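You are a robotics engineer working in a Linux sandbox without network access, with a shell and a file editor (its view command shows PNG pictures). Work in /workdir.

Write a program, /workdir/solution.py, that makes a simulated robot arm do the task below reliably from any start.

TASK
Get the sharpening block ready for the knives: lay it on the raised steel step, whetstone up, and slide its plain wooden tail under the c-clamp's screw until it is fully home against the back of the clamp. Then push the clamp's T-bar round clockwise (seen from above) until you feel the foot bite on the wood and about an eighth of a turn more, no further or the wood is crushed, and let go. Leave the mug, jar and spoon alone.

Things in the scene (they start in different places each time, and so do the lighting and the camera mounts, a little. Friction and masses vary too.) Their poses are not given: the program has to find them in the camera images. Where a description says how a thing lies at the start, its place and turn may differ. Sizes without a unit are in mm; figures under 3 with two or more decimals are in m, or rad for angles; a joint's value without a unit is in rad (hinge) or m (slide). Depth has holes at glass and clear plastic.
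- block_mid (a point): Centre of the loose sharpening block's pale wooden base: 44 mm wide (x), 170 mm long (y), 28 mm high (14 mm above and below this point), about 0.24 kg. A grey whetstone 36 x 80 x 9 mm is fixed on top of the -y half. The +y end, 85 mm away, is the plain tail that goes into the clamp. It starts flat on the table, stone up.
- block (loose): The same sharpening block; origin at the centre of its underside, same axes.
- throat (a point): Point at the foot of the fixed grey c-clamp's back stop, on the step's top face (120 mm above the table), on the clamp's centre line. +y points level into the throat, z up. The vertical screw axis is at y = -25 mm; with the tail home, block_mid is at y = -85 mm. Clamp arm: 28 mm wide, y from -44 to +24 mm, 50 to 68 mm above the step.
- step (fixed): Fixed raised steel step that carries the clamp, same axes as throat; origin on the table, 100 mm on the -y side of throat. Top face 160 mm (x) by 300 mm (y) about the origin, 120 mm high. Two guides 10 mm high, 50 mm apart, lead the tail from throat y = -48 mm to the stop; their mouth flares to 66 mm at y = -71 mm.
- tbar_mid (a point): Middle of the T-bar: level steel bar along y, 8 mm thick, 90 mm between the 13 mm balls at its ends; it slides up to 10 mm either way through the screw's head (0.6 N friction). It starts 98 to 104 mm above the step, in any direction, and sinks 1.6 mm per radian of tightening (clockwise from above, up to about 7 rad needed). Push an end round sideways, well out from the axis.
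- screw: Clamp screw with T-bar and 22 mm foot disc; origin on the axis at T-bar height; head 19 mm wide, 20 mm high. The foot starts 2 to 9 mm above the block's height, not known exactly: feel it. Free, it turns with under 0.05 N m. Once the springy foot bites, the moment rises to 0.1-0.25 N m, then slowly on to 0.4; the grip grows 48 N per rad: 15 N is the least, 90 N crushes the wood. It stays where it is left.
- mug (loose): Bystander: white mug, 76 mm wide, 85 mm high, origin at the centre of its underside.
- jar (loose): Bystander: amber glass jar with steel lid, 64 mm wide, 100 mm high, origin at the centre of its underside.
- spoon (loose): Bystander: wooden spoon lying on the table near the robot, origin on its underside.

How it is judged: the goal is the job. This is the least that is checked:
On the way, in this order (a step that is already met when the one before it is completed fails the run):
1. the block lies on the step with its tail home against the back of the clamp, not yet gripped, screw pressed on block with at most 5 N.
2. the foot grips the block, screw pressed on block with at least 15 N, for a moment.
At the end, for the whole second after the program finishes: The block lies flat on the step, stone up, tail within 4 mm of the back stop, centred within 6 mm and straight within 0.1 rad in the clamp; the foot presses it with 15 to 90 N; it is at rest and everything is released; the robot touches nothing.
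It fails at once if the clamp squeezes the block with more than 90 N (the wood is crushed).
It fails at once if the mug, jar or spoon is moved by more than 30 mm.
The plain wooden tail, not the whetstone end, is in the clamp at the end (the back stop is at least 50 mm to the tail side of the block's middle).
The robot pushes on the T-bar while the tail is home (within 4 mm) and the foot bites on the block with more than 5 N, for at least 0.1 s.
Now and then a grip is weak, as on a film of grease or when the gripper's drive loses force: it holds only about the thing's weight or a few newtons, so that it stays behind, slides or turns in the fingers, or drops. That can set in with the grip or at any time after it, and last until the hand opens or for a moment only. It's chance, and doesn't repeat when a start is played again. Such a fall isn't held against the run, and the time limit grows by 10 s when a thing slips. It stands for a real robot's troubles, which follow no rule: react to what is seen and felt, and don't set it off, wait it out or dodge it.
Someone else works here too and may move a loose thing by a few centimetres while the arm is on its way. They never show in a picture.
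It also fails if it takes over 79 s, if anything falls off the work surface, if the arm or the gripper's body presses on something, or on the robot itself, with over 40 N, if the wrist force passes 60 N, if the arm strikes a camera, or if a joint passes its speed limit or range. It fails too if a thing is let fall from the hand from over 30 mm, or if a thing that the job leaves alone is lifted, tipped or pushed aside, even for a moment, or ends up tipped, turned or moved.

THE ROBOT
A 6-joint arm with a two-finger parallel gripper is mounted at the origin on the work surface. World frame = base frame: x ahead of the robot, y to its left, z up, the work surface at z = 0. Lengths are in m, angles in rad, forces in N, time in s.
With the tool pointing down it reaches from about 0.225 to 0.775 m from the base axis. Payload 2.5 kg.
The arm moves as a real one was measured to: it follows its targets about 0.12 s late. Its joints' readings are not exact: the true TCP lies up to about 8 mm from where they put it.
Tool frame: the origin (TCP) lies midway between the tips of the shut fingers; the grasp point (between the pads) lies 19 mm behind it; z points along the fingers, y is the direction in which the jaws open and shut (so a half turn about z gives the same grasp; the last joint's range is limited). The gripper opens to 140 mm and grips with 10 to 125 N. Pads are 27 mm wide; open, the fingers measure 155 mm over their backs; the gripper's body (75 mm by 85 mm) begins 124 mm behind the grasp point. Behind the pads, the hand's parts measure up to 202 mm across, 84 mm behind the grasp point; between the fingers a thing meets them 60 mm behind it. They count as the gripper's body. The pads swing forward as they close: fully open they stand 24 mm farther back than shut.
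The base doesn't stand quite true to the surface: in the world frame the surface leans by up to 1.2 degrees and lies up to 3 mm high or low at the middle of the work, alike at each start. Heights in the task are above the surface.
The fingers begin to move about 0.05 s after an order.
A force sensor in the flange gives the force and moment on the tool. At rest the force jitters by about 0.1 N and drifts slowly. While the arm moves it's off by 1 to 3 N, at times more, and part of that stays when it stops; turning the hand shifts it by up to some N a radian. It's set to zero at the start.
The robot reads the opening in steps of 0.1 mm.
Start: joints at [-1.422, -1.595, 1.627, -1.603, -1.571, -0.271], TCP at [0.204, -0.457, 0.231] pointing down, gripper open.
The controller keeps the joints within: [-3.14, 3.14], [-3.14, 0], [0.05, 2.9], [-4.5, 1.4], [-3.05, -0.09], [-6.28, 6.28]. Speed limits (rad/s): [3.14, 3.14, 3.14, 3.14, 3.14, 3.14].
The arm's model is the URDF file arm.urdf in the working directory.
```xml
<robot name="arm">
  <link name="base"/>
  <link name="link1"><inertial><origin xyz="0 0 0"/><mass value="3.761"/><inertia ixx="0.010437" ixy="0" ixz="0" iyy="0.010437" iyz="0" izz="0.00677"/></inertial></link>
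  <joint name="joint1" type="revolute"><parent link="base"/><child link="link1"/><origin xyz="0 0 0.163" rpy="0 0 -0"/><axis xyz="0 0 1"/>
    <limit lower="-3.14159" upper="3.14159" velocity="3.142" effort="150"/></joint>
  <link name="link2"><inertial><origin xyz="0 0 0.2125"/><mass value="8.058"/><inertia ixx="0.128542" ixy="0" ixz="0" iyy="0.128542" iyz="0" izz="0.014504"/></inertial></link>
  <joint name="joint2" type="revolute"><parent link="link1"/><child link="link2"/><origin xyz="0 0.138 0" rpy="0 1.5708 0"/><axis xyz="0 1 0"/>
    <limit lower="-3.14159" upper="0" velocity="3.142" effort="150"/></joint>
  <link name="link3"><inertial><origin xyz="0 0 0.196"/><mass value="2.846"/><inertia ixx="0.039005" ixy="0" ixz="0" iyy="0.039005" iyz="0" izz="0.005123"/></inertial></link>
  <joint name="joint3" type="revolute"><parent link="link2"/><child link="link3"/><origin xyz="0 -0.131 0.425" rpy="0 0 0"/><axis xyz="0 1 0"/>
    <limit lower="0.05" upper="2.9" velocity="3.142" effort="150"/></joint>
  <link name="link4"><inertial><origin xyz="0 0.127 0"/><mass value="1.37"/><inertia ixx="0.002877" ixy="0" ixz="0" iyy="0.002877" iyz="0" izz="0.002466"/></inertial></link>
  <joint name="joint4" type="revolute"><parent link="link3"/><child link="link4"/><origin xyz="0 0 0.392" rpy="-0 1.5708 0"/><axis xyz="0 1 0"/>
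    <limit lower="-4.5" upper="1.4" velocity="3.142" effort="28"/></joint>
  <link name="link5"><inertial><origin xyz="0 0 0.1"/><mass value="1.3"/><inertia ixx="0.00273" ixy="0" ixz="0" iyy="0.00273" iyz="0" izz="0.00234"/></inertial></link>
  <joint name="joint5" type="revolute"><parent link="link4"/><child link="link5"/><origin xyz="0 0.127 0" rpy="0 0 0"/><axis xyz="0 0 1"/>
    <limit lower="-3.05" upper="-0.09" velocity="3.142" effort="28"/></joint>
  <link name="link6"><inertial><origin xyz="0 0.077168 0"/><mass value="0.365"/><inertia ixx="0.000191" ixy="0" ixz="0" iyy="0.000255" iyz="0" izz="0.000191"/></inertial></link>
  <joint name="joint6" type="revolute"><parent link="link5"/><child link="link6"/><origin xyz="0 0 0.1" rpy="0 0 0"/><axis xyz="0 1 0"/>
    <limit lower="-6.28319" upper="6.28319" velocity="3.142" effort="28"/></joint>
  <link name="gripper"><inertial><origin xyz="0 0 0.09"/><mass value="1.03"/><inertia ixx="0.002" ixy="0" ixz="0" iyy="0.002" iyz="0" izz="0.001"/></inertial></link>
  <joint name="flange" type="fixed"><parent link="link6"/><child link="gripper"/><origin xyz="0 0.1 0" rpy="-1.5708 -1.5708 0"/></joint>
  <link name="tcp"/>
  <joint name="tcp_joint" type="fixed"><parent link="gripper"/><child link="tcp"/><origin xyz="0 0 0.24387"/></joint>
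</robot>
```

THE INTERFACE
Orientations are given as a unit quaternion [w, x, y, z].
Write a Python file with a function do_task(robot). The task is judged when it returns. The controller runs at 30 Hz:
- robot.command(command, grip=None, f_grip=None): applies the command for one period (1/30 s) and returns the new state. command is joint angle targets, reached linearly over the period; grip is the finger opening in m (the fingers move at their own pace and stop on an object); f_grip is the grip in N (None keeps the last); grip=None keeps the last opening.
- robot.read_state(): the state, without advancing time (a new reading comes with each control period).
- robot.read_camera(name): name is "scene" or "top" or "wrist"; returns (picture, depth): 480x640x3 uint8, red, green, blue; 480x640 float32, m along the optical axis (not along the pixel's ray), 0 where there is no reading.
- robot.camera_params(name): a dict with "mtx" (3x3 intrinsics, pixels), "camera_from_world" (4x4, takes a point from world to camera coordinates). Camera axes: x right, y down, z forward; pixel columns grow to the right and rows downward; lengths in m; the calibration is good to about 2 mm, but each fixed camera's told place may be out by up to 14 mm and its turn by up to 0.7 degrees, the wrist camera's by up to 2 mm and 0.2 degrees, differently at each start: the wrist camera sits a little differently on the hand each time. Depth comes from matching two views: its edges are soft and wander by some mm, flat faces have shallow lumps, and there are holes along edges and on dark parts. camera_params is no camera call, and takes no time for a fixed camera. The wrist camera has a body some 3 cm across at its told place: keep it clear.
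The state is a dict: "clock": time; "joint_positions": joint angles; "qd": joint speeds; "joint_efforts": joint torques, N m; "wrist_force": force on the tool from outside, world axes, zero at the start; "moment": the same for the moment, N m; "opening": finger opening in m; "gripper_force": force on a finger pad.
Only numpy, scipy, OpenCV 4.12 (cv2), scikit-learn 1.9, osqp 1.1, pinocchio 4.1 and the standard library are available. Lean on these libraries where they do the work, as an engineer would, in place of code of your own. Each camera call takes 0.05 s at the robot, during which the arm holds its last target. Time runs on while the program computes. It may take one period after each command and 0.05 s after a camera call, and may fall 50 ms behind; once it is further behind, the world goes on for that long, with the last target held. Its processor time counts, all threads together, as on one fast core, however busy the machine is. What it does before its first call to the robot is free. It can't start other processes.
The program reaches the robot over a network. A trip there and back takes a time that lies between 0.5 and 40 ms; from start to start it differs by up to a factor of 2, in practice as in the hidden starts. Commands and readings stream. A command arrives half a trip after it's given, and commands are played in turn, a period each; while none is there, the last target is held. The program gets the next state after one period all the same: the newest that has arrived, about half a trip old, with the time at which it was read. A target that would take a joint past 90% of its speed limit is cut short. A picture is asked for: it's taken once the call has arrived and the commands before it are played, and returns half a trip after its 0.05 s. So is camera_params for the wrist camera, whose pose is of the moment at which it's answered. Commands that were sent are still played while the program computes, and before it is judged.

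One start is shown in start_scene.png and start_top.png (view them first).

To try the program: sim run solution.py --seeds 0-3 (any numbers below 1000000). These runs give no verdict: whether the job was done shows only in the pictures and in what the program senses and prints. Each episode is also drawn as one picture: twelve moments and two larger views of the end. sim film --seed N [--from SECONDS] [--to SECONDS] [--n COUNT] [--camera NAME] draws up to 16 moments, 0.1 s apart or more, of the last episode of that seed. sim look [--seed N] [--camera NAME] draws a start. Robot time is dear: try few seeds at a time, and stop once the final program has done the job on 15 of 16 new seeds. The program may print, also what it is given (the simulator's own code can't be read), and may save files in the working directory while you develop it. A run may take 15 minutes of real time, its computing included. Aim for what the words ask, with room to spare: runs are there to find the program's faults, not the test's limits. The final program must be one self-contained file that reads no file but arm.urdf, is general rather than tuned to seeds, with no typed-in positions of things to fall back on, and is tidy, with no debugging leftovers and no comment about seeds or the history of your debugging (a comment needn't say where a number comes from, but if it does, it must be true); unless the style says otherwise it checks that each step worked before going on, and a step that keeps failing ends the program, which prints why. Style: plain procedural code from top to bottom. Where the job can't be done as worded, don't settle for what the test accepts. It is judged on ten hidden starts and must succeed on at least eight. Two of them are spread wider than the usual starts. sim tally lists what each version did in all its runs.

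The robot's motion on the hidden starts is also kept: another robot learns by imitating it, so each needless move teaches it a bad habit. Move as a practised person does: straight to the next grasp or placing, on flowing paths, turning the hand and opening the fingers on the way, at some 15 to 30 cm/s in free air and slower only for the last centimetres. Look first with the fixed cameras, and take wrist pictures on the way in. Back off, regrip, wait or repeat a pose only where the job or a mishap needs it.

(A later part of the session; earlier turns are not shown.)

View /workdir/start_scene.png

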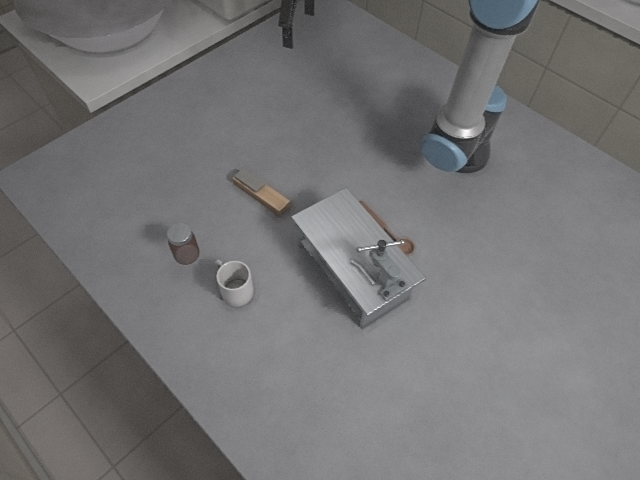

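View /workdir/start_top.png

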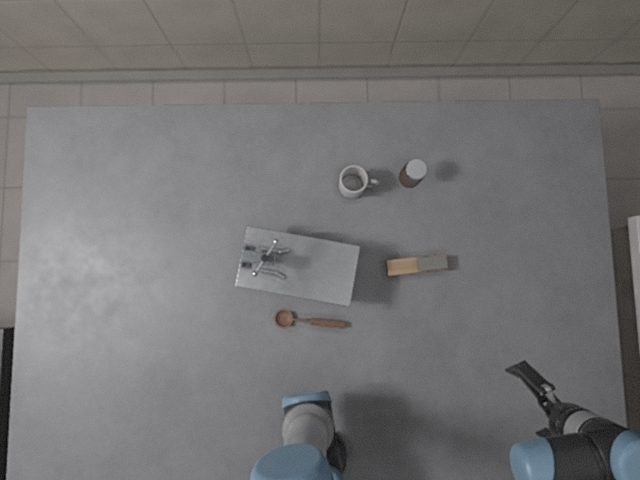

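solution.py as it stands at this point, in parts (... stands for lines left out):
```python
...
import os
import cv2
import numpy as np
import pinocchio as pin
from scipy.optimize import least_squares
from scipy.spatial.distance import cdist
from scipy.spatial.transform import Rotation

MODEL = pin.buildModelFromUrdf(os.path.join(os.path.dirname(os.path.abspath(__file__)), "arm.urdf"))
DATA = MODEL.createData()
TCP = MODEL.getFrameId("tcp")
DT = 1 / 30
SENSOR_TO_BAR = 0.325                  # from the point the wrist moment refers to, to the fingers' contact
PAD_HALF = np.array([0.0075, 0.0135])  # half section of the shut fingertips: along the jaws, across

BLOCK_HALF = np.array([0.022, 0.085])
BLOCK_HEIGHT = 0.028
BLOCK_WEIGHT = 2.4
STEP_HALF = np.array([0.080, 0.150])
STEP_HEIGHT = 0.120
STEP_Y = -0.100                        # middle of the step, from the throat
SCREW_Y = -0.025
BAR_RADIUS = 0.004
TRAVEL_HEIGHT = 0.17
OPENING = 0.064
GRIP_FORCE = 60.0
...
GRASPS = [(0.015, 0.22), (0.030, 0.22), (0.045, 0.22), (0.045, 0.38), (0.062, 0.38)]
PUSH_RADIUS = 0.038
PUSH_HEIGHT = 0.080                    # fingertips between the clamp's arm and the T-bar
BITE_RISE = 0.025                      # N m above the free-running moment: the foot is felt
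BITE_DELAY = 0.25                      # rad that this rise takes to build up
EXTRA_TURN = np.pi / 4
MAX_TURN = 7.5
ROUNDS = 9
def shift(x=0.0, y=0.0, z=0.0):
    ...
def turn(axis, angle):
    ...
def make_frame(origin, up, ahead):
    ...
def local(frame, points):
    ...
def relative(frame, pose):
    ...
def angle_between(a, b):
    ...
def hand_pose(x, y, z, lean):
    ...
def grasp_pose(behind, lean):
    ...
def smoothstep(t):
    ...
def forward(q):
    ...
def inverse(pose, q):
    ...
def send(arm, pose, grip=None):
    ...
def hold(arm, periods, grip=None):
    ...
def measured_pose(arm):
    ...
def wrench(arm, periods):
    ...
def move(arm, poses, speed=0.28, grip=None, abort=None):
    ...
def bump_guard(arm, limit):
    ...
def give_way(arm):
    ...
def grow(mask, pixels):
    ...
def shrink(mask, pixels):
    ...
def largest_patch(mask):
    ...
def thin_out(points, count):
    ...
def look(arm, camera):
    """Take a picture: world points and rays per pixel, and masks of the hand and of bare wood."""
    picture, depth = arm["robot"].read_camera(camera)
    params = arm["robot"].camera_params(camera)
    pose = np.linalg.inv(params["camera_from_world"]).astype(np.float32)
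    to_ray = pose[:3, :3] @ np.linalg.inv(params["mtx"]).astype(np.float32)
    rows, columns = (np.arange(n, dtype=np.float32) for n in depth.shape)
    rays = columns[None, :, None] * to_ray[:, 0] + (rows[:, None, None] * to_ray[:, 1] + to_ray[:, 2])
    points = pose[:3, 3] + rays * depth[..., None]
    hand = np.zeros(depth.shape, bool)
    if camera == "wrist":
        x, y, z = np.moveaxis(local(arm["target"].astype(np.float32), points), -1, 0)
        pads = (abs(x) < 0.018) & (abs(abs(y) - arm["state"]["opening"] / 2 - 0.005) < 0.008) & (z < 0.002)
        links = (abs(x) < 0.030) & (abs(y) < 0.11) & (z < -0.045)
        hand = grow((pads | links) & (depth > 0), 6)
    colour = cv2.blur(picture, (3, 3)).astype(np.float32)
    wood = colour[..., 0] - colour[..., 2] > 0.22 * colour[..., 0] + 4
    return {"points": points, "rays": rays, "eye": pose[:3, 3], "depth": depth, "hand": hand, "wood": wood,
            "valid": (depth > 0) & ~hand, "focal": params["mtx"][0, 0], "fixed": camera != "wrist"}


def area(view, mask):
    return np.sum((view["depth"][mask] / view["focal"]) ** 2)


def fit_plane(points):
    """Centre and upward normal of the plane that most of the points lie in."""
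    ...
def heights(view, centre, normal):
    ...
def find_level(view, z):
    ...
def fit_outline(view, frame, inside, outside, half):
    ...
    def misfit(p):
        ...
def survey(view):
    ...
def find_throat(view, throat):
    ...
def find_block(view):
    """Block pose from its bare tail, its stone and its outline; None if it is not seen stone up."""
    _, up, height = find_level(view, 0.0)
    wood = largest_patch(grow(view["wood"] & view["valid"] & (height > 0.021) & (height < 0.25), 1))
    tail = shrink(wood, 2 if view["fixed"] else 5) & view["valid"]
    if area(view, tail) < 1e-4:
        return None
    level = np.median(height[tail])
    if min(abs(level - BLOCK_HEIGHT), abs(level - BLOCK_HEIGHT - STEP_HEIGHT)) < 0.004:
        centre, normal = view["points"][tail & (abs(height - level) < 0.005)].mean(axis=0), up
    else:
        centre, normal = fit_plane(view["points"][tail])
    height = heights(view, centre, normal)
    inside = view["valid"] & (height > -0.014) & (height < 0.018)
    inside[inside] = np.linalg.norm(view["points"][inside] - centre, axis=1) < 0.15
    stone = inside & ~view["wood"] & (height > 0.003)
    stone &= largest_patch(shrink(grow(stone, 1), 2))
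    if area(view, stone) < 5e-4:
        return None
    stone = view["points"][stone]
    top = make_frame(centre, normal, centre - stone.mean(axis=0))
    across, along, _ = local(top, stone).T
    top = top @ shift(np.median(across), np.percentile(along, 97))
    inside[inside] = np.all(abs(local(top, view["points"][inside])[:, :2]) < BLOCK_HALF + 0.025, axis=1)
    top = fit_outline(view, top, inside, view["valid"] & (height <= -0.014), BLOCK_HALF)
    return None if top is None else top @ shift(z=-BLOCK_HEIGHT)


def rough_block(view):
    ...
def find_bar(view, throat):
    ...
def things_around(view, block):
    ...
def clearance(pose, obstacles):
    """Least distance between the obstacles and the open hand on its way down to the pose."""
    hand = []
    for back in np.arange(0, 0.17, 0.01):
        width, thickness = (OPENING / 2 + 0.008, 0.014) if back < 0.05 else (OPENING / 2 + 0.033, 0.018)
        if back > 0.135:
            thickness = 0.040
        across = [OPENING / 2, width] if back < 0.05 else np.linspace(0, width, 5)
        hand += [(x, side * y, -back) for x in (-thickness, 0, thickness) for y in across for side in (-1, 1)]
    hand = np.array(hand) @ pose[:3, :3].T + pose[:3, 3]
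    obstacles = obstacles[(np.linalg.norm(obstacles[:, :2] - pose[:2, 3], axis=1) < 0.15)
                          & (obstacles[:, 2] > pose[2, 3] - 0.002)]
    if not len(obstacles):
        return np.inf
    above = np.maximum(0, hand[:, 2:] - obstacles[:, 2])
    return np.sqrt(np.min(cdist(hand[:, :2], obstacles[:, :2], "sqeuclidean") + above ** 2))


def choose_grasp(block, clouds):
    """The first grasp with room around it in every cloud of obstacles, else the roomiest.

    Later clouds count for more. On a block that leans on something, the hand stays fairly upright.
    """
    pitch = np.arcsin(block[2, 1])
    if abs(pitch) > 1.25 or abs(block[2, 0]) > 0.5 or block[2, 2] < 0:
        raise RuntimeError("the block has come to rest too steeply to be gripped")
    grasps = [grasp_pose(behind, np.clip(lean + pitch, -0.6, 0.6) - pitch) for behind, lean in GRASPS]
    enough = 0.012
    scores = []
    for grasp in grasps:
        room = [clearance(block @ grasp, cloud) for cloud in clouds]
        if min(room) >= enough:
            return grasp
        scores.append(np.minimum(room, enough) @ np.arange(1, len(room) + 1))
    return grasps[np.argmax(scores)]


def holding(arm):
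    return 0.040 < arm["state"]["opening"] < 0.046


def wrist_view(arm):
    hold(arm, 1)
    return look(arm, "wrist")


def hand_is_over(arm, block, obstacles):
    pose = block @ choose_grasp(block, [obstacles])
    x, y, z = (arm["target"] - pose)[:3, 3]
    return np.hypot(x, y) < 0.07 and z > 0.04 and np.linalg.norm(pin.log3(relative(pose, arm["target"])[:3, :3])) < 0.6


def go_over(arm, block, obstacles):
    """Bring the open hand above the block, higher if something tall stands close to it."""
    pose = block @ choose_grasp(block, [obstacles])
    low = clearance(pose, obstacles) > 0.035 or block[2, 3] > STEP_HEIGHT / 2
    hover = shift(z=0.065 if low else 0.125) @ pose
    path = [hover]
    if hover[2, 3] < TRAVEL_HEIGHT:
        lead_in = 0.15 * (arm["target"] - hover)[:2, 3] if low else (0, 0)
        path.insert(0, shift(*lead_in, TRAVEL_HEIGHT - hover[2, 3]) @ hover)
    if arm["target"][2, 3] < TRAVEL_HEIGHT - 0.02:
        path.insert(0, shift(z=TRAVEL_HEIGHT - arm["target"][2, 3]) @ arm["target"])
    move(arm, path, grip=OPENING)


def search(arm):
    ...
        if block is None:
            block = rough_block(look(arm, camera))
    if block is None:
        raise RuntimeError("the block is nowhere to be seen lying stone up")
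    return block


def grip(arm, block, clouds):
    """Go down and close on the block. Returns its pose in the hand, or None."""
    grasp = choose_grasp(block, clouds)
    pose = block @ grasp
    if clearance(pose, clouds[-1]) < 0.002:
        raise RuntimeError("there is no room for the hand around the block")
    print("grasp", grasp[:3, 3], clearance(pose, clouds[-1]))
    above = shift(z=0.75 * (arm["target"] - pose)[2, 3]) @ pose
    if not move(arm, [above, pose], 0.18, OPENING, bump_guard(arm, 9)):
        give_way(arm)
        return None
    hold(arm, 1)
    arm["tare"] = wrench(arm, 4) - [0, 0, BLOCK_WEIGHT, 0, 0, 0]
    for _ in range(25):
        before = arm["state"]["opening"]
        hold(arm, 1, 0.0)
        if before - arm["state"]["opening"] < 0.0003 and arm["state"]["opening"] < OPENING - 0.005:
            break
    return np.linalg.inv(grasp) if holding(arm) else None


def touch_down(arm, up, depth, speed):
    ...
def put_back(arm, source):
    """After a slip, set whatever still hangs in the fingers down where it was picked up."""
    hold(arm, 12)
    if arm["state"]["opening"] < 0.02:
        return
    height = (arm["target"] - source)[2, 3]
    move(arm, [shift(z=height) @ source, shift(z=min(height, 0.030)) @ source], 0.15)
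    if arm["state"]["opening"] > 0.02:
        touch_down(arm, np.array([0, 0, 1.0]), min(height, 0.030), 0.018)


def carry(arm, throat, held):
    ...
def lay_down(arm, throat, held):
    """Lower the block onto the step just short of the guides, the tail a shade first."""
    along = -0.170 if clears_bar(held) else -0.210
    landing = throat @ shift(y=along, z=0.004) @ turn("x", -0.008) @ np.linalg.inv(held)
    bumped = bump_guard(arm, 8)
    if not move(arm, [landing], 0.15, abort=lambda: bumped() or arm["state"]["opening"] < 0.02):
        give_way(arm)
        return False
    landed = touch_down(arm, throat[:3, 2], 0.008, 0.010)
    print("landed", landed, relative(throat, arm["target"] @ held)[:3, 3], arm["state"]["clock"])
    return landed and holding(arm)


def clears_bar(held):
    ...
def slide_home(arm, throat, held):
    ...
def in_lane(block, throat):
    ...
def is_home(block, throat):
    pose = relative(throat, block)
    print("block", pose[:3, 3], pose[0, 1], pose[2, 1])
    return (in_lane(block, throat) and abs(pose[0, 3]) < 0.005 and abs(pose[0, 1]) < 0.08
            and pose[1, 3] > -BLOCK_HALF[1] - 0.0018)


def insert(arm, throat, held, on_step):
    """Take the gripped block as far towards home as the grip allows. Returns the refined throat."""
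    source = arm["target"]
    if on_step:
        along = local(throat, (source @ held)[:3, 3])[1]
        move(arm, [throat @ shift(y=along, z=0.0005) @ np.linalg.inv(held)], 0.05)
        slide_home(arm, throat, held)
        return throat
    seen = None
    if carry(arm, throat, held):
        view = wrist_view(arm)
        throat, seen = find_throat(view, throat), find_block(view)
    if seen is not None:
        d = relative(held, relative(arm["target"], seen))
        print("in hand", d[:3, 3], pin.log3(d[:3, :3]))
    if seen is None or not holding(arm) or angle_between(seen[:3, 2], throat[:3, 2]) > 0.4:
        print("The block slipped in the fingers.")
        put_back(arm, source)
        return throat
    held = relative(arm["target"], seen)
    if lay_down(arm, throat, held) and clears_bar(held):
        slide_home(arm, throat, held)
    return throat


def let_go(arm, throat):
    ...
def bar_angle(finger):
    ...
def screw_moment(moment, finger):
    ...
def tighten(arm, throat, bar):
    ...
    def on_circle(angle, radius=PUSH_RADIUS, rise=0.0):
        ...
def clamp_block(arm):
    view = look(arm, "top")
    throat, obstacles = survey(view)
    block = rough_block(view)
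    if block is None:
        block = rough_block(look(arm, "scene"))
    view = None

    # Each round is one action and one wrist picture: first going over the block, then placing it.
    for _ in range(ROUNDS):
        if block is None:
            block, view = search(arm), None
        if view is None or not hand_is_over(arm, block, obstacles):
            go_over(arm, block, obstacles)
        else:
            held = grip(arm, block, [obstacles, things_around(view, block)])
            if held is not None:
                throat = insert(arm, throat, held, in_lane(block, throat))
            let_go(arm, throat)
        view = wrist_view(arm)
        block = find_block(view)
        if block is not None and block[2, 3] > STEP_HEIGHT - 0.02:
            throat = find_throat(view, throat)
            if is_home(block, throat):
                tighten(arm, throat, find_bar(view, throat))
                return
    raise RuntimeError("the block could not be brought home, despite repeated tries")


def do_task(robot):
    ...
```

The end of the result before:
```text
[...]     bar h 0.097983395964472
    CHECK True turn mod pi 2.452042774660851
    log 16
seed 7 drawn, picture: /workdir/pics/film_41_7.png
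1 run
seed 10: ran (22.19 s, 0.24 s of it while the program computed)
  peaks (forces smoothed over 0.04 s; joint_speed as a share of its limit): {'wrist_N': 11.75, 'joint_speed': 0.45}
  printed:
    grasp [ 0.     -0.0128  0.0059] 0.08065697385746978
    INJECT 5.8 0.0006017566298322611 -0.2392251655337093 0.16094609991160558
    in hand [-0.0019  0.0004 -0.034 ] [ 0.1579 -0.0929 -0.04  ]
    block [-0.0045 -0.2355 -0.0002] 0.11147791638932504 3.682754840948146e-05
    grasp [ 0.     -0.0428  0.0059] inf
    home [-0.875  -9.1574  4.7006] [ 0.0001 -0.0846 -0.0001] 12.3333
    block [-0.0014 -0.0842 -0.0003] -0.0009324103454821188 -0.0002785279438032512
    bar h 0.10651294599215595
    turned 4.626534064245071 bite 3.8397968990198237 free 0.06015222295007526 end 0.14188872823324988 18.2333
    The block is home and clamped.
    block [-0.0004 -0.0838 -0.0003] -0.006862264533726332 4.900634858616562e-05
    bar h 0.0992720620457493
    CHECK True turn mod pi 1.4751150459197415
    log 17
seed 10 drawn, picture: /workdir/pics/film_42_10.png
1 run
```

```bash
cd /workdir; python3 - <<'E'
import re
s=open('solution.py').read()
s=s.replace('0.22 * colour[..., 0] + 4','0.15 * colour[..., 0] + 4').replace('(height > 0.021)','(height > 0.024)')
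s=s.replace('import os\n\n','').replace('os.path.join(os.path.dirname(os.path.abspath(__file__)), "arm.urdf")','"arm.urdf"')
s=re.sub(r'\n *print\("(bar h|grasp|landed|home|block|turned)".*','',s)
s=re.sub(r'\n *arm\["robot"\]\.(note|info) = .*','',s)
s=s.replace('''    if seen is not None:
        d = relative(held, relative(arm["target"], seen))
        print("in hand", d[:3, 3], pin.log3(d[:3, :3]))
''','')
s=s.replace('''    landed = touch_down(arm, throat[:3, 2], 0.008, 0.010)
    return landed and holding(arm)''','''    return touch_down(arm, throat[:3, 2], 0.008, 0.010) and holding(arm)''')
s=s.replace('bumped = bump_guard(arm, 8)','bumped = bump_guard(arm, 12)')
s=s.replace('''    move(arm, [shift(z=height) @ source, shift(z=min(height, 0.030)) @ source], 0.15)
    if arm["state"]["opening"] > 0.02:
        touch_down(arm, np.array([0, 0, 1.0]), min(height, 0.030), 0.018)
''','''    hang = min(height, 0.10)
    move(arm, [shift(z=height) @ source, shift(z=hang) @ source], 0.15)
    if not is_empty(arm):
        touch_down(arm, np.array([0.0, 0.0, 1.0]), hang, 0.025)
''')
s=s.replace('arm["state"]["opening"] < 0.02:','is_empty(arm):').replace('or arm["state"]["opening"] < 0.02)','or is_empty(arm))')
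s=s.replace('''def wrist_view(arm):
    hold(arm, 1)
    return look(arm, "wrist")
''','''def is_empty(arm):
    return arm["state"]["opening"] < 0.020


def on_step(block):
    return block[2, 3] > STEP_HEIGHT - 0.020
''')
s=s.replace('''def area(view''','''def wrist_view(arm):
    hold(arm, 1)
    return look(arm, "wrist")


def area(view''')
s=s.replace('''    obstacles = obstacles[(np.linalg.norm(obstacles[:, :2] - pose[:2, 3], axis=1) < 0.15)
                          & (obstacles[:, 2] > pose[2, 3] - 0.002)]
''','''    obstacles = obstacles[np.linalg.norm(obstacles[:, :2] - pose[:2, 3], axis=1) < 0.15]
''')
a=s.index('def choose_grasp');b=s.index('def holding')
s=s[:a]+'''def choose_grasp(block, obstacles, nearby=np.empty((0, 3))):
    """The first grasp with room around it, else the roomiest, and how much room it has.

    The obstacles come from a fixed camera and count for less than what the wrist camera sees
    nearby. On a block that leans on something, the hand stays fairly upright.
    """
    pitch = np.arcsin(block[2, 1])
    if abs(pitch) > 1.25 or abs(block[2, 0]) > 0.5:
        raise RuntimeError("the block has come to rest too steeply to be gripped")
    obstacles = obstacles[obstacles[:, 2] > block[2, 3] + 0.03]
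    enough = 0.012
    choices = []
    for behind, lean in GRASPS:
        grasp = grasp_pose(behind, np.clip(lean + pitch, -0.6, 0.6) - pitch)
        room = [clearance(block @ grasp, cloud) for cloud in (obstacles, nearby)]
        if min(room) >= enough:
            return grasp, min(room)
        choices.append((np.minimum(room, enough) @ [1, 2], grasp, min(room)))
    return max(choices, key=lambda choice: choice[0])[1:]


'''+s[b:]
a=s.index('def hand_is_over');b=s.index('    hover = shift(z=0.065')
s=s[:a]+'''def hand_is_over(arm, block, obstacles):
    pose = block @ choose_grasp(block, obstacles)[0]
    x, y, z = (arm["target"] - pose)[:3, 3]
    twist = np.linalg.norm(pin.log3(relative(pose, arm["target"])[:3, :3]))
    return np.hypot(x, y) < 0.07 and z > 0.04 and twist < 0.6


def go_over(arm, block, obstacles):
    """Bring the open hand above the block, higher if something tall stands close to it."""
    grasp, room = choose_grasp(block, obstacles)
    low = room > 0.035 or on_step(block)
'''+s[b:]
s=s.replace('hover = shift(z=0.065 if low else 0.125) @ pose','hover = shift(z=0.065 if low else 0.125) @ block @ grasp')
s=s.replace('def grip(arm, block, clouds):','def grip(arm, block, obstacles, nearby):').replace('grasp = choose_grasp(block, clouds)','grasp, _ = choose_grasp(block, obstacles, nearby)').replace('clearance(pose, clouds[-1])','clearance(pose, nearby)')
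s=s.replace('[obstacles, things_around(view, block)])','obstacles, things_around(view, block))')
s=s.replace('def insert(arm, throat, held, on_step):','def insert(arm, throat, held, slide_only):').replace('    if on_step:\n','    if slide_only:\n')
s=s.replace('block[2, 3] > STEP_HEIGHT - 0.02:','on_step(block):')
open('solution.py','w').write(s)
E
cat solution.py
```

```text
"""Lay the sharpening block on the step, slide its tail into the c-clamp, tighten the screw.

Poses are 4x4 matrices in the world frame. "block" has its origin under the block's middle and
"throat" at the foot of the back stop; in both, y points to the tail end and z up.
"""
import cv2
import numpy as np
import pinocchio as pin
from scipy.optimize import least_squares
from scipy.spatial.distance import cdist
from scipy.spatial.transform import Rotation

MODEL = pin.buildModelFromUrdf("arm.urdf")
DATA = MODEL.createData()
TCP = MODEL.getFrameId("tcp")
DT = 1 / 30
SENSOR_TO_BAR = 0.325                  # from the point the wrist moment refers to, to the fingers' contact
PAD_HALF = np.array([0.0075, 0.0135])  # half section of the shut fingertips: along the jaws, across

BLOCK_HALF = np.array([0.022, 0.085])
BLOCK_HEIGHT = 0.028
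BLOCK_WEIGHT = 2.4
STEP_HALF = np.array([0.080, 0.150])
STEP_HEIGHT = 0.120
STEP_Y = -0.100                        # middle of the step, from the throat
SCREW_Y = -0.025
BAR_RADIUS = 0.004

TRAVEL_HEIGHT = 0.17
OPENING = 0.064
GRIP_FORCE = 60.0
# (distance behind the block's middle, backward lean of the hand), best first: near the centre of
# mass, leaning clear of the T-bar. The others are for a block that lies close to something.
GRASPS = [(0.015, 0.22), (0.030, 0.22), (0.045, 0.22), (0.045, 0.38), (0.062, 0.38)]
PUSH_RADIUS = 0.038
PUSH_HEIGHT = 0.080                    # fingertips between the clamp's arm and the T-bar
BITE_RISE = 0.025                      # N m above the free-running moment: the foot is felt
BITE_DELAY = 0.25                      # rad that this rise takes to build up
EXTRA_TURN = np.pi / 4
MAX_TURN = 7.5
ROUNDS = 9


# ---------------------------------------------------------------- geometry

def shift(x=0.0, y=0.0, z=0.0):
    pose = np.eye(4)
    pose[:3, 3] = x, y, z
    return pose


def turn(axis, angle):
    pose = np.eye(4)
    pose[:3, :3] = Rotation.from_euler(axis, angle).as_matrix()
    return pose


def make_frame(origin, up, ahead):
    x = np.cross(ahead, up)
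    x /= np.linalg.norm(x)
    pose = shift(*origin)
    pose[:3, :3] = np.column_stack([x, np.cross(up, x), up])
    return pose


def local(frame, points):
    return (points - frame[:3, 3]) @ frame[:3, :3]


def relative(frame, pose):
    return np.linalg.inv(frame) @ pose


def angle_between(a, b):
    return np.arccos(np.clip(a @ b, -1, 1))


def hand_pose(x, y, z, lean):
    """Tool pose in a block or throat frame: fingers down, jaws along x, camera on the +y side."""
    return shift(x, y, z) @ turn("x", lean) @ turn("z", np.pi / 2) @ turn("x", np.pi)


def grasp_pose(behind, lean):
    return hand_pose(0, -behind + 0.010 * np.tan(lean), 0.003 + PAD_HALF[1] * abs(np.sin(lean)), lean)


def smoothstep(t):
    t = np.clip(t, 0, 1)
    return t * t * (3 - 2 * t)


# ---------------------------------------------------------------- motion

def forward(q):
    pin.framesForwardKinematics(MODEL, DATA, q)
    return DATA.oMf[TCP].homogeneous.copy()


def inverse(pose, q):
    for _ in range(20):
        now = forward(q)
        error = np.r_[pose[:3, 3] - now[:3, 3], pin.log3(pose[:3, :3] @ now[:3, :3].T)]
        if np.abs(error).max() < 1e-6:
            if np.all(q > MODEL.lowerPositionLimit) and np.all(q < MODEL.upperPositionLimit):
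                return q
            break
        jacobian = pin.computeFrameJacobian(MODEL, DATA, q, TCP, pin.LOCAL_WORLD_ALIGNED)
        q = q + np.linalg.solve(jacobian, error)
    raise RuntimeError("the pose at %s is out of reach" % pose[:3, 3].round(3))


def send(arm, pose, grip=None):
    """Command one control period."""
    arm["q"], arm["target"] = inverse(pose, arm["q"]), pose
    state = arm["state"] = arm["robot"].command(arm["q"], grip=grip, f_grip=GRIP_FORCE)
    arm["wrenches"].append(np.r_[state["wrist_force"], state["moment"]])


def hold(arm, periods, grip=None):
    for _ in range(periods):
        send(arm, arm["target"], grip)


def measured_pose(arm):
    return forward(np.asarray(arm["state"]["joint_positions"]))


def wrench(arm, periods):
    """Force and moment at the flange, averaged over the last periods."""
    return np.mean(arm["wrenches"][-periods:], axis=0)


def move(arm, poses, speed=0.28, grip=None, abort=None):
    """Flow through the poses, rounding the corners. False if abort() cut the move short."""
    lever = 0.13  # metres of path that one radian of turning counts as
    start = arm["target"]
    knots = [np.r_[p[:3, 3], lever * pin.log3(p[:3, :3] @ start[:3, :3].T)] for p in [start, *poses]]
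    path = [knots[0]]
    for before, corner, after in zip(knots, knots[1:], knots[2:]):
        a, b = (corner + (k - corner) * min(0.5, 0.065 / (np.linalg.norm(k - corner) + 1e-9))
                for k in (before, after))
        path += [(1 - t) ** 2 * a + 2 * t * (1 - t) * corner + t * t * b for t in np.linspace(0, 1, 25)]
    path = np.array(path + [knots[-1]])
    length = np.r_[0, np.cumsum(np.linalg.norm(np.diff(path, axis=0), axis=1))]
    duration = length[-1] / speed + 0.45
    times = np.arange(DT / 2, duration, DT)
    progress = np.cumsum(smoothstep(times / 0.4) * smoothstep((duration - times) / 0.5))
    for s in progress * length[-1] / progress[-1]:
        point = np.array([np.interp(s, length, column) for column in path.T])
        pose = shift(*point[:3])
        pose[:3, :3] = pin.exp3(point[3:] / lever) @ start[:3, :3]
        send(arm, pose, grip)
        if abort and abort():
            return False
    return True


def bump_guard(arm, limit):
    """A test for move(): has the force changed by more than the limit?"""
    zero = wrench(arm, 4)[:3]
    return lambda: np.linalg.norm(wrench(arm, 2)[:3] - zero) > limit


def give_way(arm):
    """Take back the part of the target that the lagging arm has not followed yet."""
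    pose, target = measured_pose(arm), arm["target"]
    for t in (0.5, 1.0):
        send(arm, shift(*(t * (pose[:3, 3] - target[:3, 3]))) @ target)


# ---------------------------------------------------------------- vision

def grow(mask, pixels):
    return cv2.dilate(mask.astype(np.uint8), np.ones((2 * pixels + 1,) * 2, np.uint8)) > 0


def shrink(mask, pixels):
    return ~grow(~mask, pixels)


def largest_patch(mask):
    count, labels, stats, _ = cv2.connectedComponentsWithStats(mask.astype(np.uint8))
    return labels == 1 + np.argmax(stats[1:, cv2.CC_STAT_AREA]) if count > 1 else mask


def thin_out(points, count):
    return points[::max(1, len(points) // count)].astype(float)


def look(arm, camera):
    """Take a picture: world points and rays per pixel, and masks of the hand and of bare wood."""
    picture, depth = arm["robot"].read_camera(camera)
    params = arm["robot"].camera_params(camera)
    pose = np.linalg.inv(params["camera_from_world"]).astype(np.float32)
    to_ray = pose[:3, :3] @ np.linalg.inv(params["mtx"]).astype(np.float32)
    rows, columns = (np.arange(n, dtype=np.float32) for n in depth.shape)
    rays = columns[None, :, None] * to_ray[:, 0] + (rows[:, None, None] * to_ray[:, 1] + to_ray[:, 2])
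    points = pose[:3, 3] + rays * depth[..., None]
    hand = np.zeros(depth.shape, bool)
    if camera == "wrist":
        x, y, z = np.moveaxis(local(arm["target"].astype(np.float32), points), -1, 0)
        pads = (abs(x) < 0.018) & (abs(abs(y) - arm["state"]["opening"] / 2 - 0.005) < 0.008) & (z < 0.002)
        links = (abs(x) < 0.030) & (abs(y) < 0.11) & (z < -0.045)
        hand = grow((pads | links) & (depth > 0), 6)
    colour = cv2.blur(picture, (3, 3)).astype(np.float32)
    wood = colour[..., 0] - colour[..., 2] > 0.15 * colour[..., 0] + 4
    return {"points": points, "rays": rays, "eye": pose[:3, 3], "depth": depth, "hand": hand, "wood": wood,
            "valid": (depth > 0) & ~hand, "focal": params["mtx"][0, 0], "fixed": camera != "wrist"}


def wrist_view(arm):
    hold(arm, 1)
    return look(arm, "wrist")


def area(view, mask):
    return np.sum((view["depth"][mask] / view["focal"]) ** 2)


def fit_plane(points):
    """Centre and upward normal of the plane that most of the points lie in."""
    points = thin_out(points, 3000)
    for _ in range(4):
        centre = points.mean(axis=0)
        normal = np.linalg.eigh(np.cov(points.T))[1][:, 0]
        off = np.abs((points - centre) @ normal)
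        points = points[off <= 3 * np.median(off)]
    return centre, normal * np.sign(normal[2])


def heights(view, centre, normal):
    return view["points"] @ normal.astype(np.float32) - np.float32(centre @ normal)


def find_level(view, z):
    """The roughly level face near world height z, and each pixel's height above it."""
    points = view["points"][::3, ::3][view["valid"][::3, ::3]]
    points = points[abs(points[:, 2] - z) < 0.035]
    if len(points) < 200:
        raise RuntimeError("no level face in sight at %.2f m" % z)
    centre, normal = fit_plane(points[abs(points[:, 2] - np.median(points[:, 2])) < 0.015])
    return centre, normal, heights(view, centre, normal)


def fit_outline(view, frame, inside, outside, half):
    """Slide and turn the frame in its plane until a rectangle about it fits the visible outline."""
    edge = grow(inside, 2) & grow(outside, 2) & (inside | outside | (view["depth"] == 0)) & ~view["hand"]
    rays = thin_out(view["rays"][edge], 600) @ frame[:3, :3]
    eye = local(frame, view["eye"])
    outline = (eye - rays * (eye[2] / rays[:, 2:]))[:, :2]

    def misfit(p):
        c, s = np.cos(p[2]), np.sin(p[2])
        beyond = np.abs((outline - p[:2]) @ [[c, -s], [s, c]]) - half - p[3]
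        return np.r_[beyond.max(axis=1), 0.05 * p[1], p[3]]

    fit = np.zeros(4)
    for scale in (0.008, 0.002):
        fit = least_squares(misfit, fit, loss="cauchy", f_scale=scale, x_scale=[1, 1, 10, 1],
                            max_nfev=15, ftol=1e-4).x
    if np.sum(abs(misfit(fit)) < 0.004) < 60:
        return None
    return frame @ shift(*fit[:2]) @ turn("z", fit[2])


def survey(view):
    """Rough throat pose and the points of all tall things, from a fixed camera."""
    _, _, height = find_level(view, 0.0)
    points = np.dstack([view["points"][..., :2], height])
    reach = np.hypot(points[..., 0], points[..., 1])
    near = view["valid"] & (reach > 0.22) & (reach < 0.95) & (points[..., 0] > 0.1)
    face = largest_patch(shrink(near & (abs(height - STEP_HEIGHT) < 0.015), 1))
    if face.sum() < 1000:
        raise RuntimeError("the step is not in sight")
    middle, size, angle = cv2.minAreaRect(points[face][:, :2].astype(np.float32))
    step = shift(*middle, STEP_HEIGHT) @ turn("z", np.radians(angle) - (np.pi / 2 if size[0] > size[1] else 0))
    obstacles = points[near & (height > 0.05) & (height < 0.24)]
    clamp = local(step, obstacles)
    clamp = clamp[(clamp[:, 2] > 0.04) & np.all(abs(clamp[:, :2]) < STEP_HALF, axis=1)]
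    if len(clamp) < 20:
        raise RuntimeError("the clamp is not in sight")
    if np.median(clamp[:, 1]) < 0:
        step = step @ turn("z", np.pi)
    return step @ shift(y=-STEP_Y), thin_out(obstacles, 2500)


def find_throat(view, throat):
    """Refine the throat pose from the step's top face and edges in a wrist picture."""
    centre, normal, height = find_level(view, throat[2, 3])
    middle = (throat @ shift(y=STEP_Y))[:3, 3]
    step = make_frame(middle - normal * ((middle - centre) @ normal), normal, throat[:3, 1])
    step = fit_outline(view, step, view["valid"] & (abs(height + 0.004) < 0.009),
                       view["valid"] & (height <= -0.013), STEP_HALF)
    if step is None:
        raise RuntimeError("the step's edges are not in sight")
    return step @ shift(y=-STEP_Y)


def find_block(view):
    """Block pose from its bare tail, its stone and its outline; None if it is not seen stone up."""
    _, up, height = find_level(view, 0.0)
    wood = largest_patch(grow(view["wood"] & view["valid"] & (height > 0.024) & (height < 0.25), 1))
    tail = shrink(wood, 2 if view["fixed"] else 5) & view["valid"]
    if area(view, tail) < 1e-4:
        return None
    level = np.median(height[tail])
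    if min(abs(level - BLOCK_HEIGHT), abs(level - BLOCK_HEIGHT - STEP_HEIGHT)) < 0.004:
        centre, normal = view["points"][tail & (abs(height - level) < 0.005)].mean(axis=0), up
    else:
        centre, normal = fit_plane(view["points"][tail])
    height = heights(view, centre, normal)
    inside = view["valid"] & (height > -0.014) & (height < 0.018)
    inside[inside] = np.linalg.norm(view["points"][inside] - centre, axis=1) < 0.15
    stone = inside & ~view["wood"] & (height > 0.003)
    stone &= largest_patch(shrink(grow(stone, 1), 2))
    if area(view, stone) < 5e-4:
        return None
    stone = view["points"][stone]
    top = make_frame(centre, normal, centre - stone.mean(axis=0))
    across, along, _ = local(top, stone).T
    top = top @ shift(np.median(across), np.percentile(along, 97))
    inside[inside] = np.all(abs(local(top, view["points"][inside])[:, :2]) < BLOCK_HALF + 0.025, axis=1)
    top = fit_outline(view, top, inside, view["valid"] & (height <= -0.014), BLOCK_HALF)
    return None if top is None else top @ shift(z=-BLOCK_HEIGHT)


def rough_block(view):
    """Block pose from a fixed camera, stood on the table or the step; None if it is not seen."""
    block = find_block(view)
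    if block is None:
        return None
    z = STEP_HEIGHT if block[2, 3] > STEP_HEIGHT / 2 else 0.0
    return make_frame([*block[:2, 3], z], [0, 0, 1], block[:3, 1])


def find_bar(view, throat):
    """Direction of the T-bar in the throat frame."""
    points = local(throat @ shift(y=SCREW_Y), view["points"][shrink(view["valid"], 1)])
    radius = np.hypot(points[:, 0], points[:, 1])
    points = points[(abs(points[:, 2] - 0.102) < 0.016) & (radius > 0.015) & (radius < 0.065)]
    if len(points) < 100:
        raise RuntimeError("the T-bar is not in sight")
    x, y = np.linalg.eigh(points[:, :2].T @ points[:, :2])[1][:, 1]
    return np.arctan2(y, x)


def things_around(view, block):
    """Points of whatever stands near the block, on the same face."""
    points = view["points"][::3, ::3][shrink(view["valid"], 1)[::3, ::3]]
    near = local(block, points)
    own = np.all(abs(near[:, :2]) < BLOCK_HALF + 0.006, axis=1) & (near[:, 2] < 0.045)
    raised = points[:, 2] > block[2, 3] - BLOCK_HALF @ abs(block[2, :2]) + 0.008
    return thin_out(points[~own & raised & (np.hypot(near[:, 0], near[:, 1]) < 0.17)], 1500)


# ---------------------------------------------------------------- the block

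def clearance(pose, obstacles):
    """Least distance between the obstacles and the open hand on its way down to the pose."""
    hand = []
    for back in np.arange(0, 0.17, 0.01):
        width, thickness = (OPENING / 2 + 0.008, 0.014) if back < 0.05 else (OPENING / 2 + 0.033, 0.018)
        if back > 0.135:
            thickness = 0.040
        across = [OPENING / 2, width] if back < 0.05 else np.linspace(0, width, 5)
        hand += [(x, side * y, -back) for x in (-thickness, 0, thickness) for y in across for side in (-1, 1)]
    hand = np.array(hand) @ pose[:3, :3].T + pose[:3, 3]
    obstacles = obstacles[np.linalg.norm(obstacles[:, :2] - pose[:2, 3], axis=1) < 0.15]
    if not len(obstacles):
        return np.inf
    above = np.maximum(0, hand[:, 2:] - obstacles[:, 2])
    return np.sqrt(np.min(cdist(hand[:, :2], obstacles[:, :2], "sqeuclidean") + above ** 2))


def choose_grasp(block, obstacles, nearby=np.empty((0, 3))):
    """The first grasp with room around it, else the roomiest, and how much room it has.

    The obstacles come from a fixed camera and count for less than what the wrist camera sees
    nearby. On a block that leans on something, the hand stays fairly upright.
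    """
    pitch = np.arcsin(block[2, 1])
    if abs(pitch) > 1.25 or abs(block[2, 0]) > 0.5:
        raise RuntimeError("the block has come to rest too steeply to be gripped")
    obstacles = obstacles[obstacles[:, 2] > block[2, 3] + 0.03]
    enough = 0.012
    choices = []
    for behind, lean in GRASPS:
        grasp = grasp_pose(behind, np.clip(lean + pitch, -0.6, 0.6) - pitch)
        room = [clearance(block @ grasp, cloud) for cloud in (obstacles, nearby)]
        if min(room) >= enough:
            return grasp, min(room)
        choices.append((np.minimum(room, enough) @ [1, 2], grasp, min(room)))
    return max(choices, key=lambda choice: choice[0])[1:]


def holding(arm):
    return 0.040 < arm["state"]["opening"] < 0.046


def is_empty(arm):
    return arm["state"]["opening"] < 0.020


def on_step(block):
    return block[2, 3] > STEP_HEIGHT - 0.020


def hand_is_over(arm, block, obstacles):
    pose = block @ choose_grasp(block, obstacles)[0]
    x, y, z = (arm["target"] - pose)[:3, 3]
    twist = np.linalg.norm(pin.log3(relative(pose, arm["target"])[:3, :3]))
    return np.hypot(x, y) < 0.07 and z > 0.04 and twist < 0.6


def go_over(arm, block, obstacles):
    """Bring the open hand above the block, higher if something tall stands close to it."""
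    grasp, room = choose_grasp(block, obstacles)
    low = room > 0.035 or on_step(block)
    hover = shift(z=0.065 if low else 0.125) @ block @ grasp
    path = [hover]
    if hover[2, 3] < TRAVEL_HEIGHT:
        lead_in = 0.15 * (arm["target"] - hover)[:2, 3] if low else (0, 0)
        path.insert(0, shift(*lead_in, TRAVEL_HEIGHT - hover[2, 3]) @ hover)
    if arm["target"][2, 3] < TRAVEL_HEIGHT - 0.02:
        path.insert(0, shift(z=TRAVEL_HEIGHT - arm["target"][2, 3]) @ arm["target"])
    move(arm, path, grip=OPENING)


def search(arm):
    """Find a block that has got out of sight: from higher up, then with the fixed cameras."""
    move(arm, [shift(z=max(0.0, 0.30 - arm["target"][2, 3])) @ arm["target"]], grip=OPENING)
    block = find_block(wrist_view(arm))
    for camera in ("top", "scene"):
        if block is None:
            block = rough_block(look(arm, camera))
    if block is None:
        raise RuntimeError("the block is nowhere to be seen lying stone up")
    return block


def grip(arm, block, obstacles, nearby):
    """Go down and close on the block. Returns its pose in the hand, or None."""
    grasp, _ = choose_grasp(block, obstacles, nearby)
    pose = block @ grasp
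    if clearance(pose, nearby) < 0.002:
        raise RuntimeError("there is no room for the hand around the block")
    above = shift(z=0.75 * (arm["target"] - pose)[2, 3]) @ pose
    if not move(arm, [above, pose], 0.18, OPENING, bump_guard(arm, 9)):
        give_way(arm)
        return None
    hold(arm, 1)
    arm["tare"] = wrench(arm, 4) - [0, 0, BLOCK_WEIGHT, 0, 0, 0]
    for _ in range(25):
        before = arm["state"]["opening"]
        hold(arm, 1, 0.0)
        if before - arm["state"]["opening"] < 0.0003 and arm["state"]["opening"] < OPENING - 0.005:
            break
    return np.linalg.inv(grasp) if holding(arm) else None


def touch_down(arm, up, depth, speed):
    """Creep down until the block is felt to land. False if it has not within the depth."""
    arm["tare"] = wrench(arm, 4)
    for _ in range(round(depth / speed / DT)):
        send(arm, shift(*(-speed * DT * up)) @ arm["target"])
        if (wrench(arm, 2) - arm["tare"])[:3] @ up > 2.5:
            give_way(arm)
            return True
    return False


def put_back(arm, source):
    """After a slip, set whatever still hangs in the fingers down where it was picked up."""
    hold(arm, 12)
    if is_empty(arm):
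        return
    height = (arm["target"] - source)[2, 3]
    hang = min(height, 0.10)
    move(arm, [shift(z=height) @ source, shift(z=hang) @ source], 0.15)
    if not is_empty(arm):
        touch_down(arm, np.array([0.0, 0.0, 1.0]), hang, 0.025)


def carry(arm, throat, held):
    """Lift the block and bring it over the step's open end. False if it slipped on the way."""
    over = throat @ shift(y=-0.225, z=0.035) @ np.linalg.inv(held)
    lifted = shift(z=max(0.02, (over - arm["target"])[2, 3])) @ arm["target"]
    bumped = bump_guard(arm, 22)
    return move(arm, [lifted, over], 0.24, abort=lambda: bumped() or not holding(arm))


def lay_down(arm, throat, held):
    """Lower the block onto the step just short of the guides, the tail a shade first."""
    along = -0.170 if clears_bar(held) else -0.210
    landing = throat @ shift(y=along, z=0.004) @ turn("x", -0.008) @ np.linalg.inv(held)
    bumped = bump_guard(arm, 12)
    if not move(arm, [landing], 0.15, abort=lambda: bumped() or is_empty(arm)):
        give_way(arm)
        return False
    return touch_down(arm, throat[:3, 2], 0.008, 0.010) and holding(arm)


def clears_bar(held):
    """With the block held like this and home, does the hand stay behind the T-bar's sweep?"""
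    hand = shift(y=-BLOCK_HALF[1]) @ np.linalg.inv(held)
    front = hand @ [0.019, 0, (0.100 - hand[2, 3]) / hand[2, 2], 1]
    return front[1] < SCREW_Y - 0.066


def slide_home(arm, throat, held):
    """Slide the block along the step, yielding to the step and the guides, until the stop is felt."""
    axes = throat[:3, :3]
    for period in range(200):
        to_go = -BLOCK_HALF[1] - relative(throat, arm["target"] @ held)[1, 3]
        force = (wrench(arm, 2) - arm["tare"])[:3] @ axes
        if force[1] < (-7 if to_go < 0.006 else -12) or to_go < -0.007 or not holding(arm):
            break
        sideways = 0.0008 * (force[0] - np.clip(force[0], -1.5, 1.5))
        ahead = np.clip(3.5 * (to_go - 0.001), 0.010, 0.08) * smoothstep((period + 1) / 8)
        upward = np.clip(0.0004 * (force[2] - 3), -0.002, 0.004)
        send(arm, shift(*(axes @ [sideways, ahead, upward] * DT)) @ arm["target"])
    give_way(arm)


def in_lane(block, throat):
    """Does the block lie flat on the step, pointing into the guides?"""
    tail = relative(throat, block @ shift(y=BLOCK_HALF[1]))
    return abs(tail[0, 3]) < 0.012 and abs(tail[2, 3]) < 0.004 and tail[1, 1] > np.cos(0.2)


def is_home(block, throat):
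    pose = relative(throat, block)
    return (in_lane(block, throat) and abs(pose[0, 3]) < 0.005 and abs(pose[0, 1]) < 0.08
            and pose[1, 3] > -BLOCK_HALF[1] - 0.0018)


def insert(arm, throat, held, slide_only):
    """Take the gripped block as far towards home as the grip allows. Returns the refined throat."""
    source = arm["target"]
    if slide_only:
        along = local(throat, (source @ held)[:3, 3])[1]
        move(arm, [throat @ shift(y=along, z=0.0005) @ np.linalg.inv(held)], 0.05)
        slide_home(arm, throat, held)
        return throat
    seen = None
    if carry(arm, throat, held):
        view = wrist_view(arm)
        throat, seen = find_throat(view, throat), find_block(view)
    if seen is None or not holding(arm) or angle_between(seen[:3, 2], throat[:3, 2]) > 0.4:
        print("The block slipped in the fingers.")
        put_back(arm, source)
        return throat
    held = relative(arm["target"], seen)
    if lay_down(arm, throat, held) and clears_bar(held):
        slide_home(arm, throat, held)
    return throat


def let_go(arm, throat):
    """Open, and rise to where the wrist camera sees the block, and on the step the clamp too."""
    for _ in range(15):
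        hold(arm, 1, OPENING)
        if arm["state"]["opening"] > OPENING - 0.012:
            break
    x, y, z = local(throat, arm["target"][:3, 3])
    if abs(x) < 0.03 and y > -0.15 and z > 0:
        clear = shift(*(throat[:3, :3] @ [0, -0.010, 0.05])) @ arm["target"]
        move(arm, [clear, throat @ hand_pose(0, min(y - 0.010, -0.112), PUSH_HEIGHT + 0.005, 0.15)], 0.2)
    else:
        over_step = abs(x) < STEP_HALF[0] and y > STEP_Y - STEP_HALF[1] and z > 0
        rise = (STEP_HEIGHT if over_step else 0.0) + 0.07 - arm["target"][2, 3]
        if rise > 0.005:
            move(arm, [shift(z=rise) @ arm["target"]], 0.2)


# ---------------------------------------------------------------- the screw

def bar_angle(finger):
    """Direction of the bar end that the fingertips push ahead of them from the given direction."""
    bar = finger - 0.45
    for _ in range(5):
        lead = PAD_HALF @ np.abs([np.sin(bar), np.cos(bar)]) + BAR_RADIUS
        bar = finger - np.arcsin(lead / PUSH_RADIUS)
    return bar


def screw_moment(moment, finger):
    """The moment with which the screw resists, from the wrist's moment in the screw's axes.

    The wrist's level moments give the force at the fingertips with far less noise than its force
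    does. That force acts at the fingertips' leading corner.
    """
    bar = bar_angle(finger)
    corner = PAD_HALF * np.sign([np.sin(bar), -np.cos(bar)])
    contact = PUSH_RADIUS * np.array([np.cos(finger), np.sin(finger)]) + corner
    return contact @ moment[:2] / SENSOR_TO_BAR


def tighten(arm, throat, bar):
    """Push a bar end round with the shut fingertips, an eighth of a turn past the bite."""
    screw = throat @ shift(y=SCREW_Y)

    def on_circle(angle, radius=PUSH_RADIUS, rise=0.0):
        return screw @ hand_pose(radius * np.cos(angle), radius * np.sin(angle), PUSH_HEIGHT + rise, 0)

    # Come in between the bar's ends, from the side where the hand is, and up behind one of them.
    bar = -np.pi / 2 - (-np.pi / 2 - bar) % np.pi
    finger = bar + 0.8
    entry = np.clip(-np.pi / 2, finger, bar + np.pi - 1.0)
    if not move(arm, [on_circle(entry, 0.072), on_circle(finger)], 0.15, 0.0, bump_guard(arm, 12)):
        give_way(arm)
        raise RuntimeError("the fingers met something on the way to the T-bar")
    hold(arm, 5)
    tare = wrench(arm, 3)

    turns, moments = [], []
    free, bite, speed, trouble = np.inf, None, 0.0, None
    while trouble is None:
        x, y, _ = local(screw, measured_pose(arm)[:3, 3])
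        reached = finger + np.angle((x + 1j * y) * np.exp(-1j * finger))
        turned = bar - bar_angle(reached)
        turns.append(turned)
        moments.append(screw_moment((wrench(arm, 1) - tare)[3:] @ screw[:3, :3], reached))
        moment = np.median(moments[-5:])
        if bite is None and turned > 0.9:
            free = np.median([m for t, m in zip(turns, moments) if 0.25 < t < turned - 0.35])
            if moment > free + BITE_RISE:
                bite = turned - BITE_DELAY
        elif moment < free + BITE_RISE / 2:
            bite = None
        to_go = np.inf if bite is None else max(0.0, bite + EXTRA_TURN - (bar - bar_angle(finger)))
        if to_go == 0 and moment > free + 2 * BITE_RISE:
            break
        if moment > 0.55:
            trouble = "the screw is jammed"
        elif turned > MAX_TURN or (bite is not None and turned > bite + 1.3):
            trouble = "the foot's grip on the wood did not build up"
        elif turned > 0.9 and max(moments[-12:]) < 0.01:
            trouble = "the fingers are not pushing the T-bar"
        speed = np.clip(np.sqrt(10 * to_go), 0.2, min(1.5, speed + 5 * DT))
        finger -= speed * DT
        send(arm, on_circle(finger))
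    hold(arm, 3)
    move(arm, [on_circle(finger + 0.25, rise=0.004), on_circle(finger + 0.3, rise=0.05)], 0.15)
    hold(arm, 4)
    if trouble:
        raise RuntimeError(trouble)


# ---------------------------------------------------------------- the job

def clamp_block(arm):
    view = look(arm, "top")
    throat, obstacles = survey(view)
    block = rough_block(view)
    if block is None:
        block = rough_block(look(arm, "scene"))
    view = None

    # Each round is one action and one wrist picture: first going over the block, then placing it.
    for _ in range(ROUNDS):
        if block is None:
            block, view = search(arm), None
        if view is None or not hand_is_over(arm, block, obstacles):
            go_over(arm, block, obstacles)
        else:
            held = grip(arm, block, obstacles, things_around(view, block))
            if held is not None:
                throat = insert(arm, throat, held, in_lane(block, throat))
            let_go(arm, throat)
        view = wrist_view(arm)
        block = find_block(view)
        if block is not None and on_step(block):
            throat = find_throat(view, throat)
            if is_home(block, throat):
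                tighten(arm, throat, find_bar(view, throat))
                return
    raise RuntimeError("the block could not be brought home, despite repeated tries")


def do_task(robot):
    state = robot.read_state()
    q = np.array(state["joint_positions"])
    arm = {"robot": robot, "state": state, "q": q, "target": forward(q), "wrenches": [np.zeros(6)]}
    try:
        clamp_block(arm)
        print("The block is home and clamped.")
    except RuntimeError as reason:
        print("Stopped:", reason)
```

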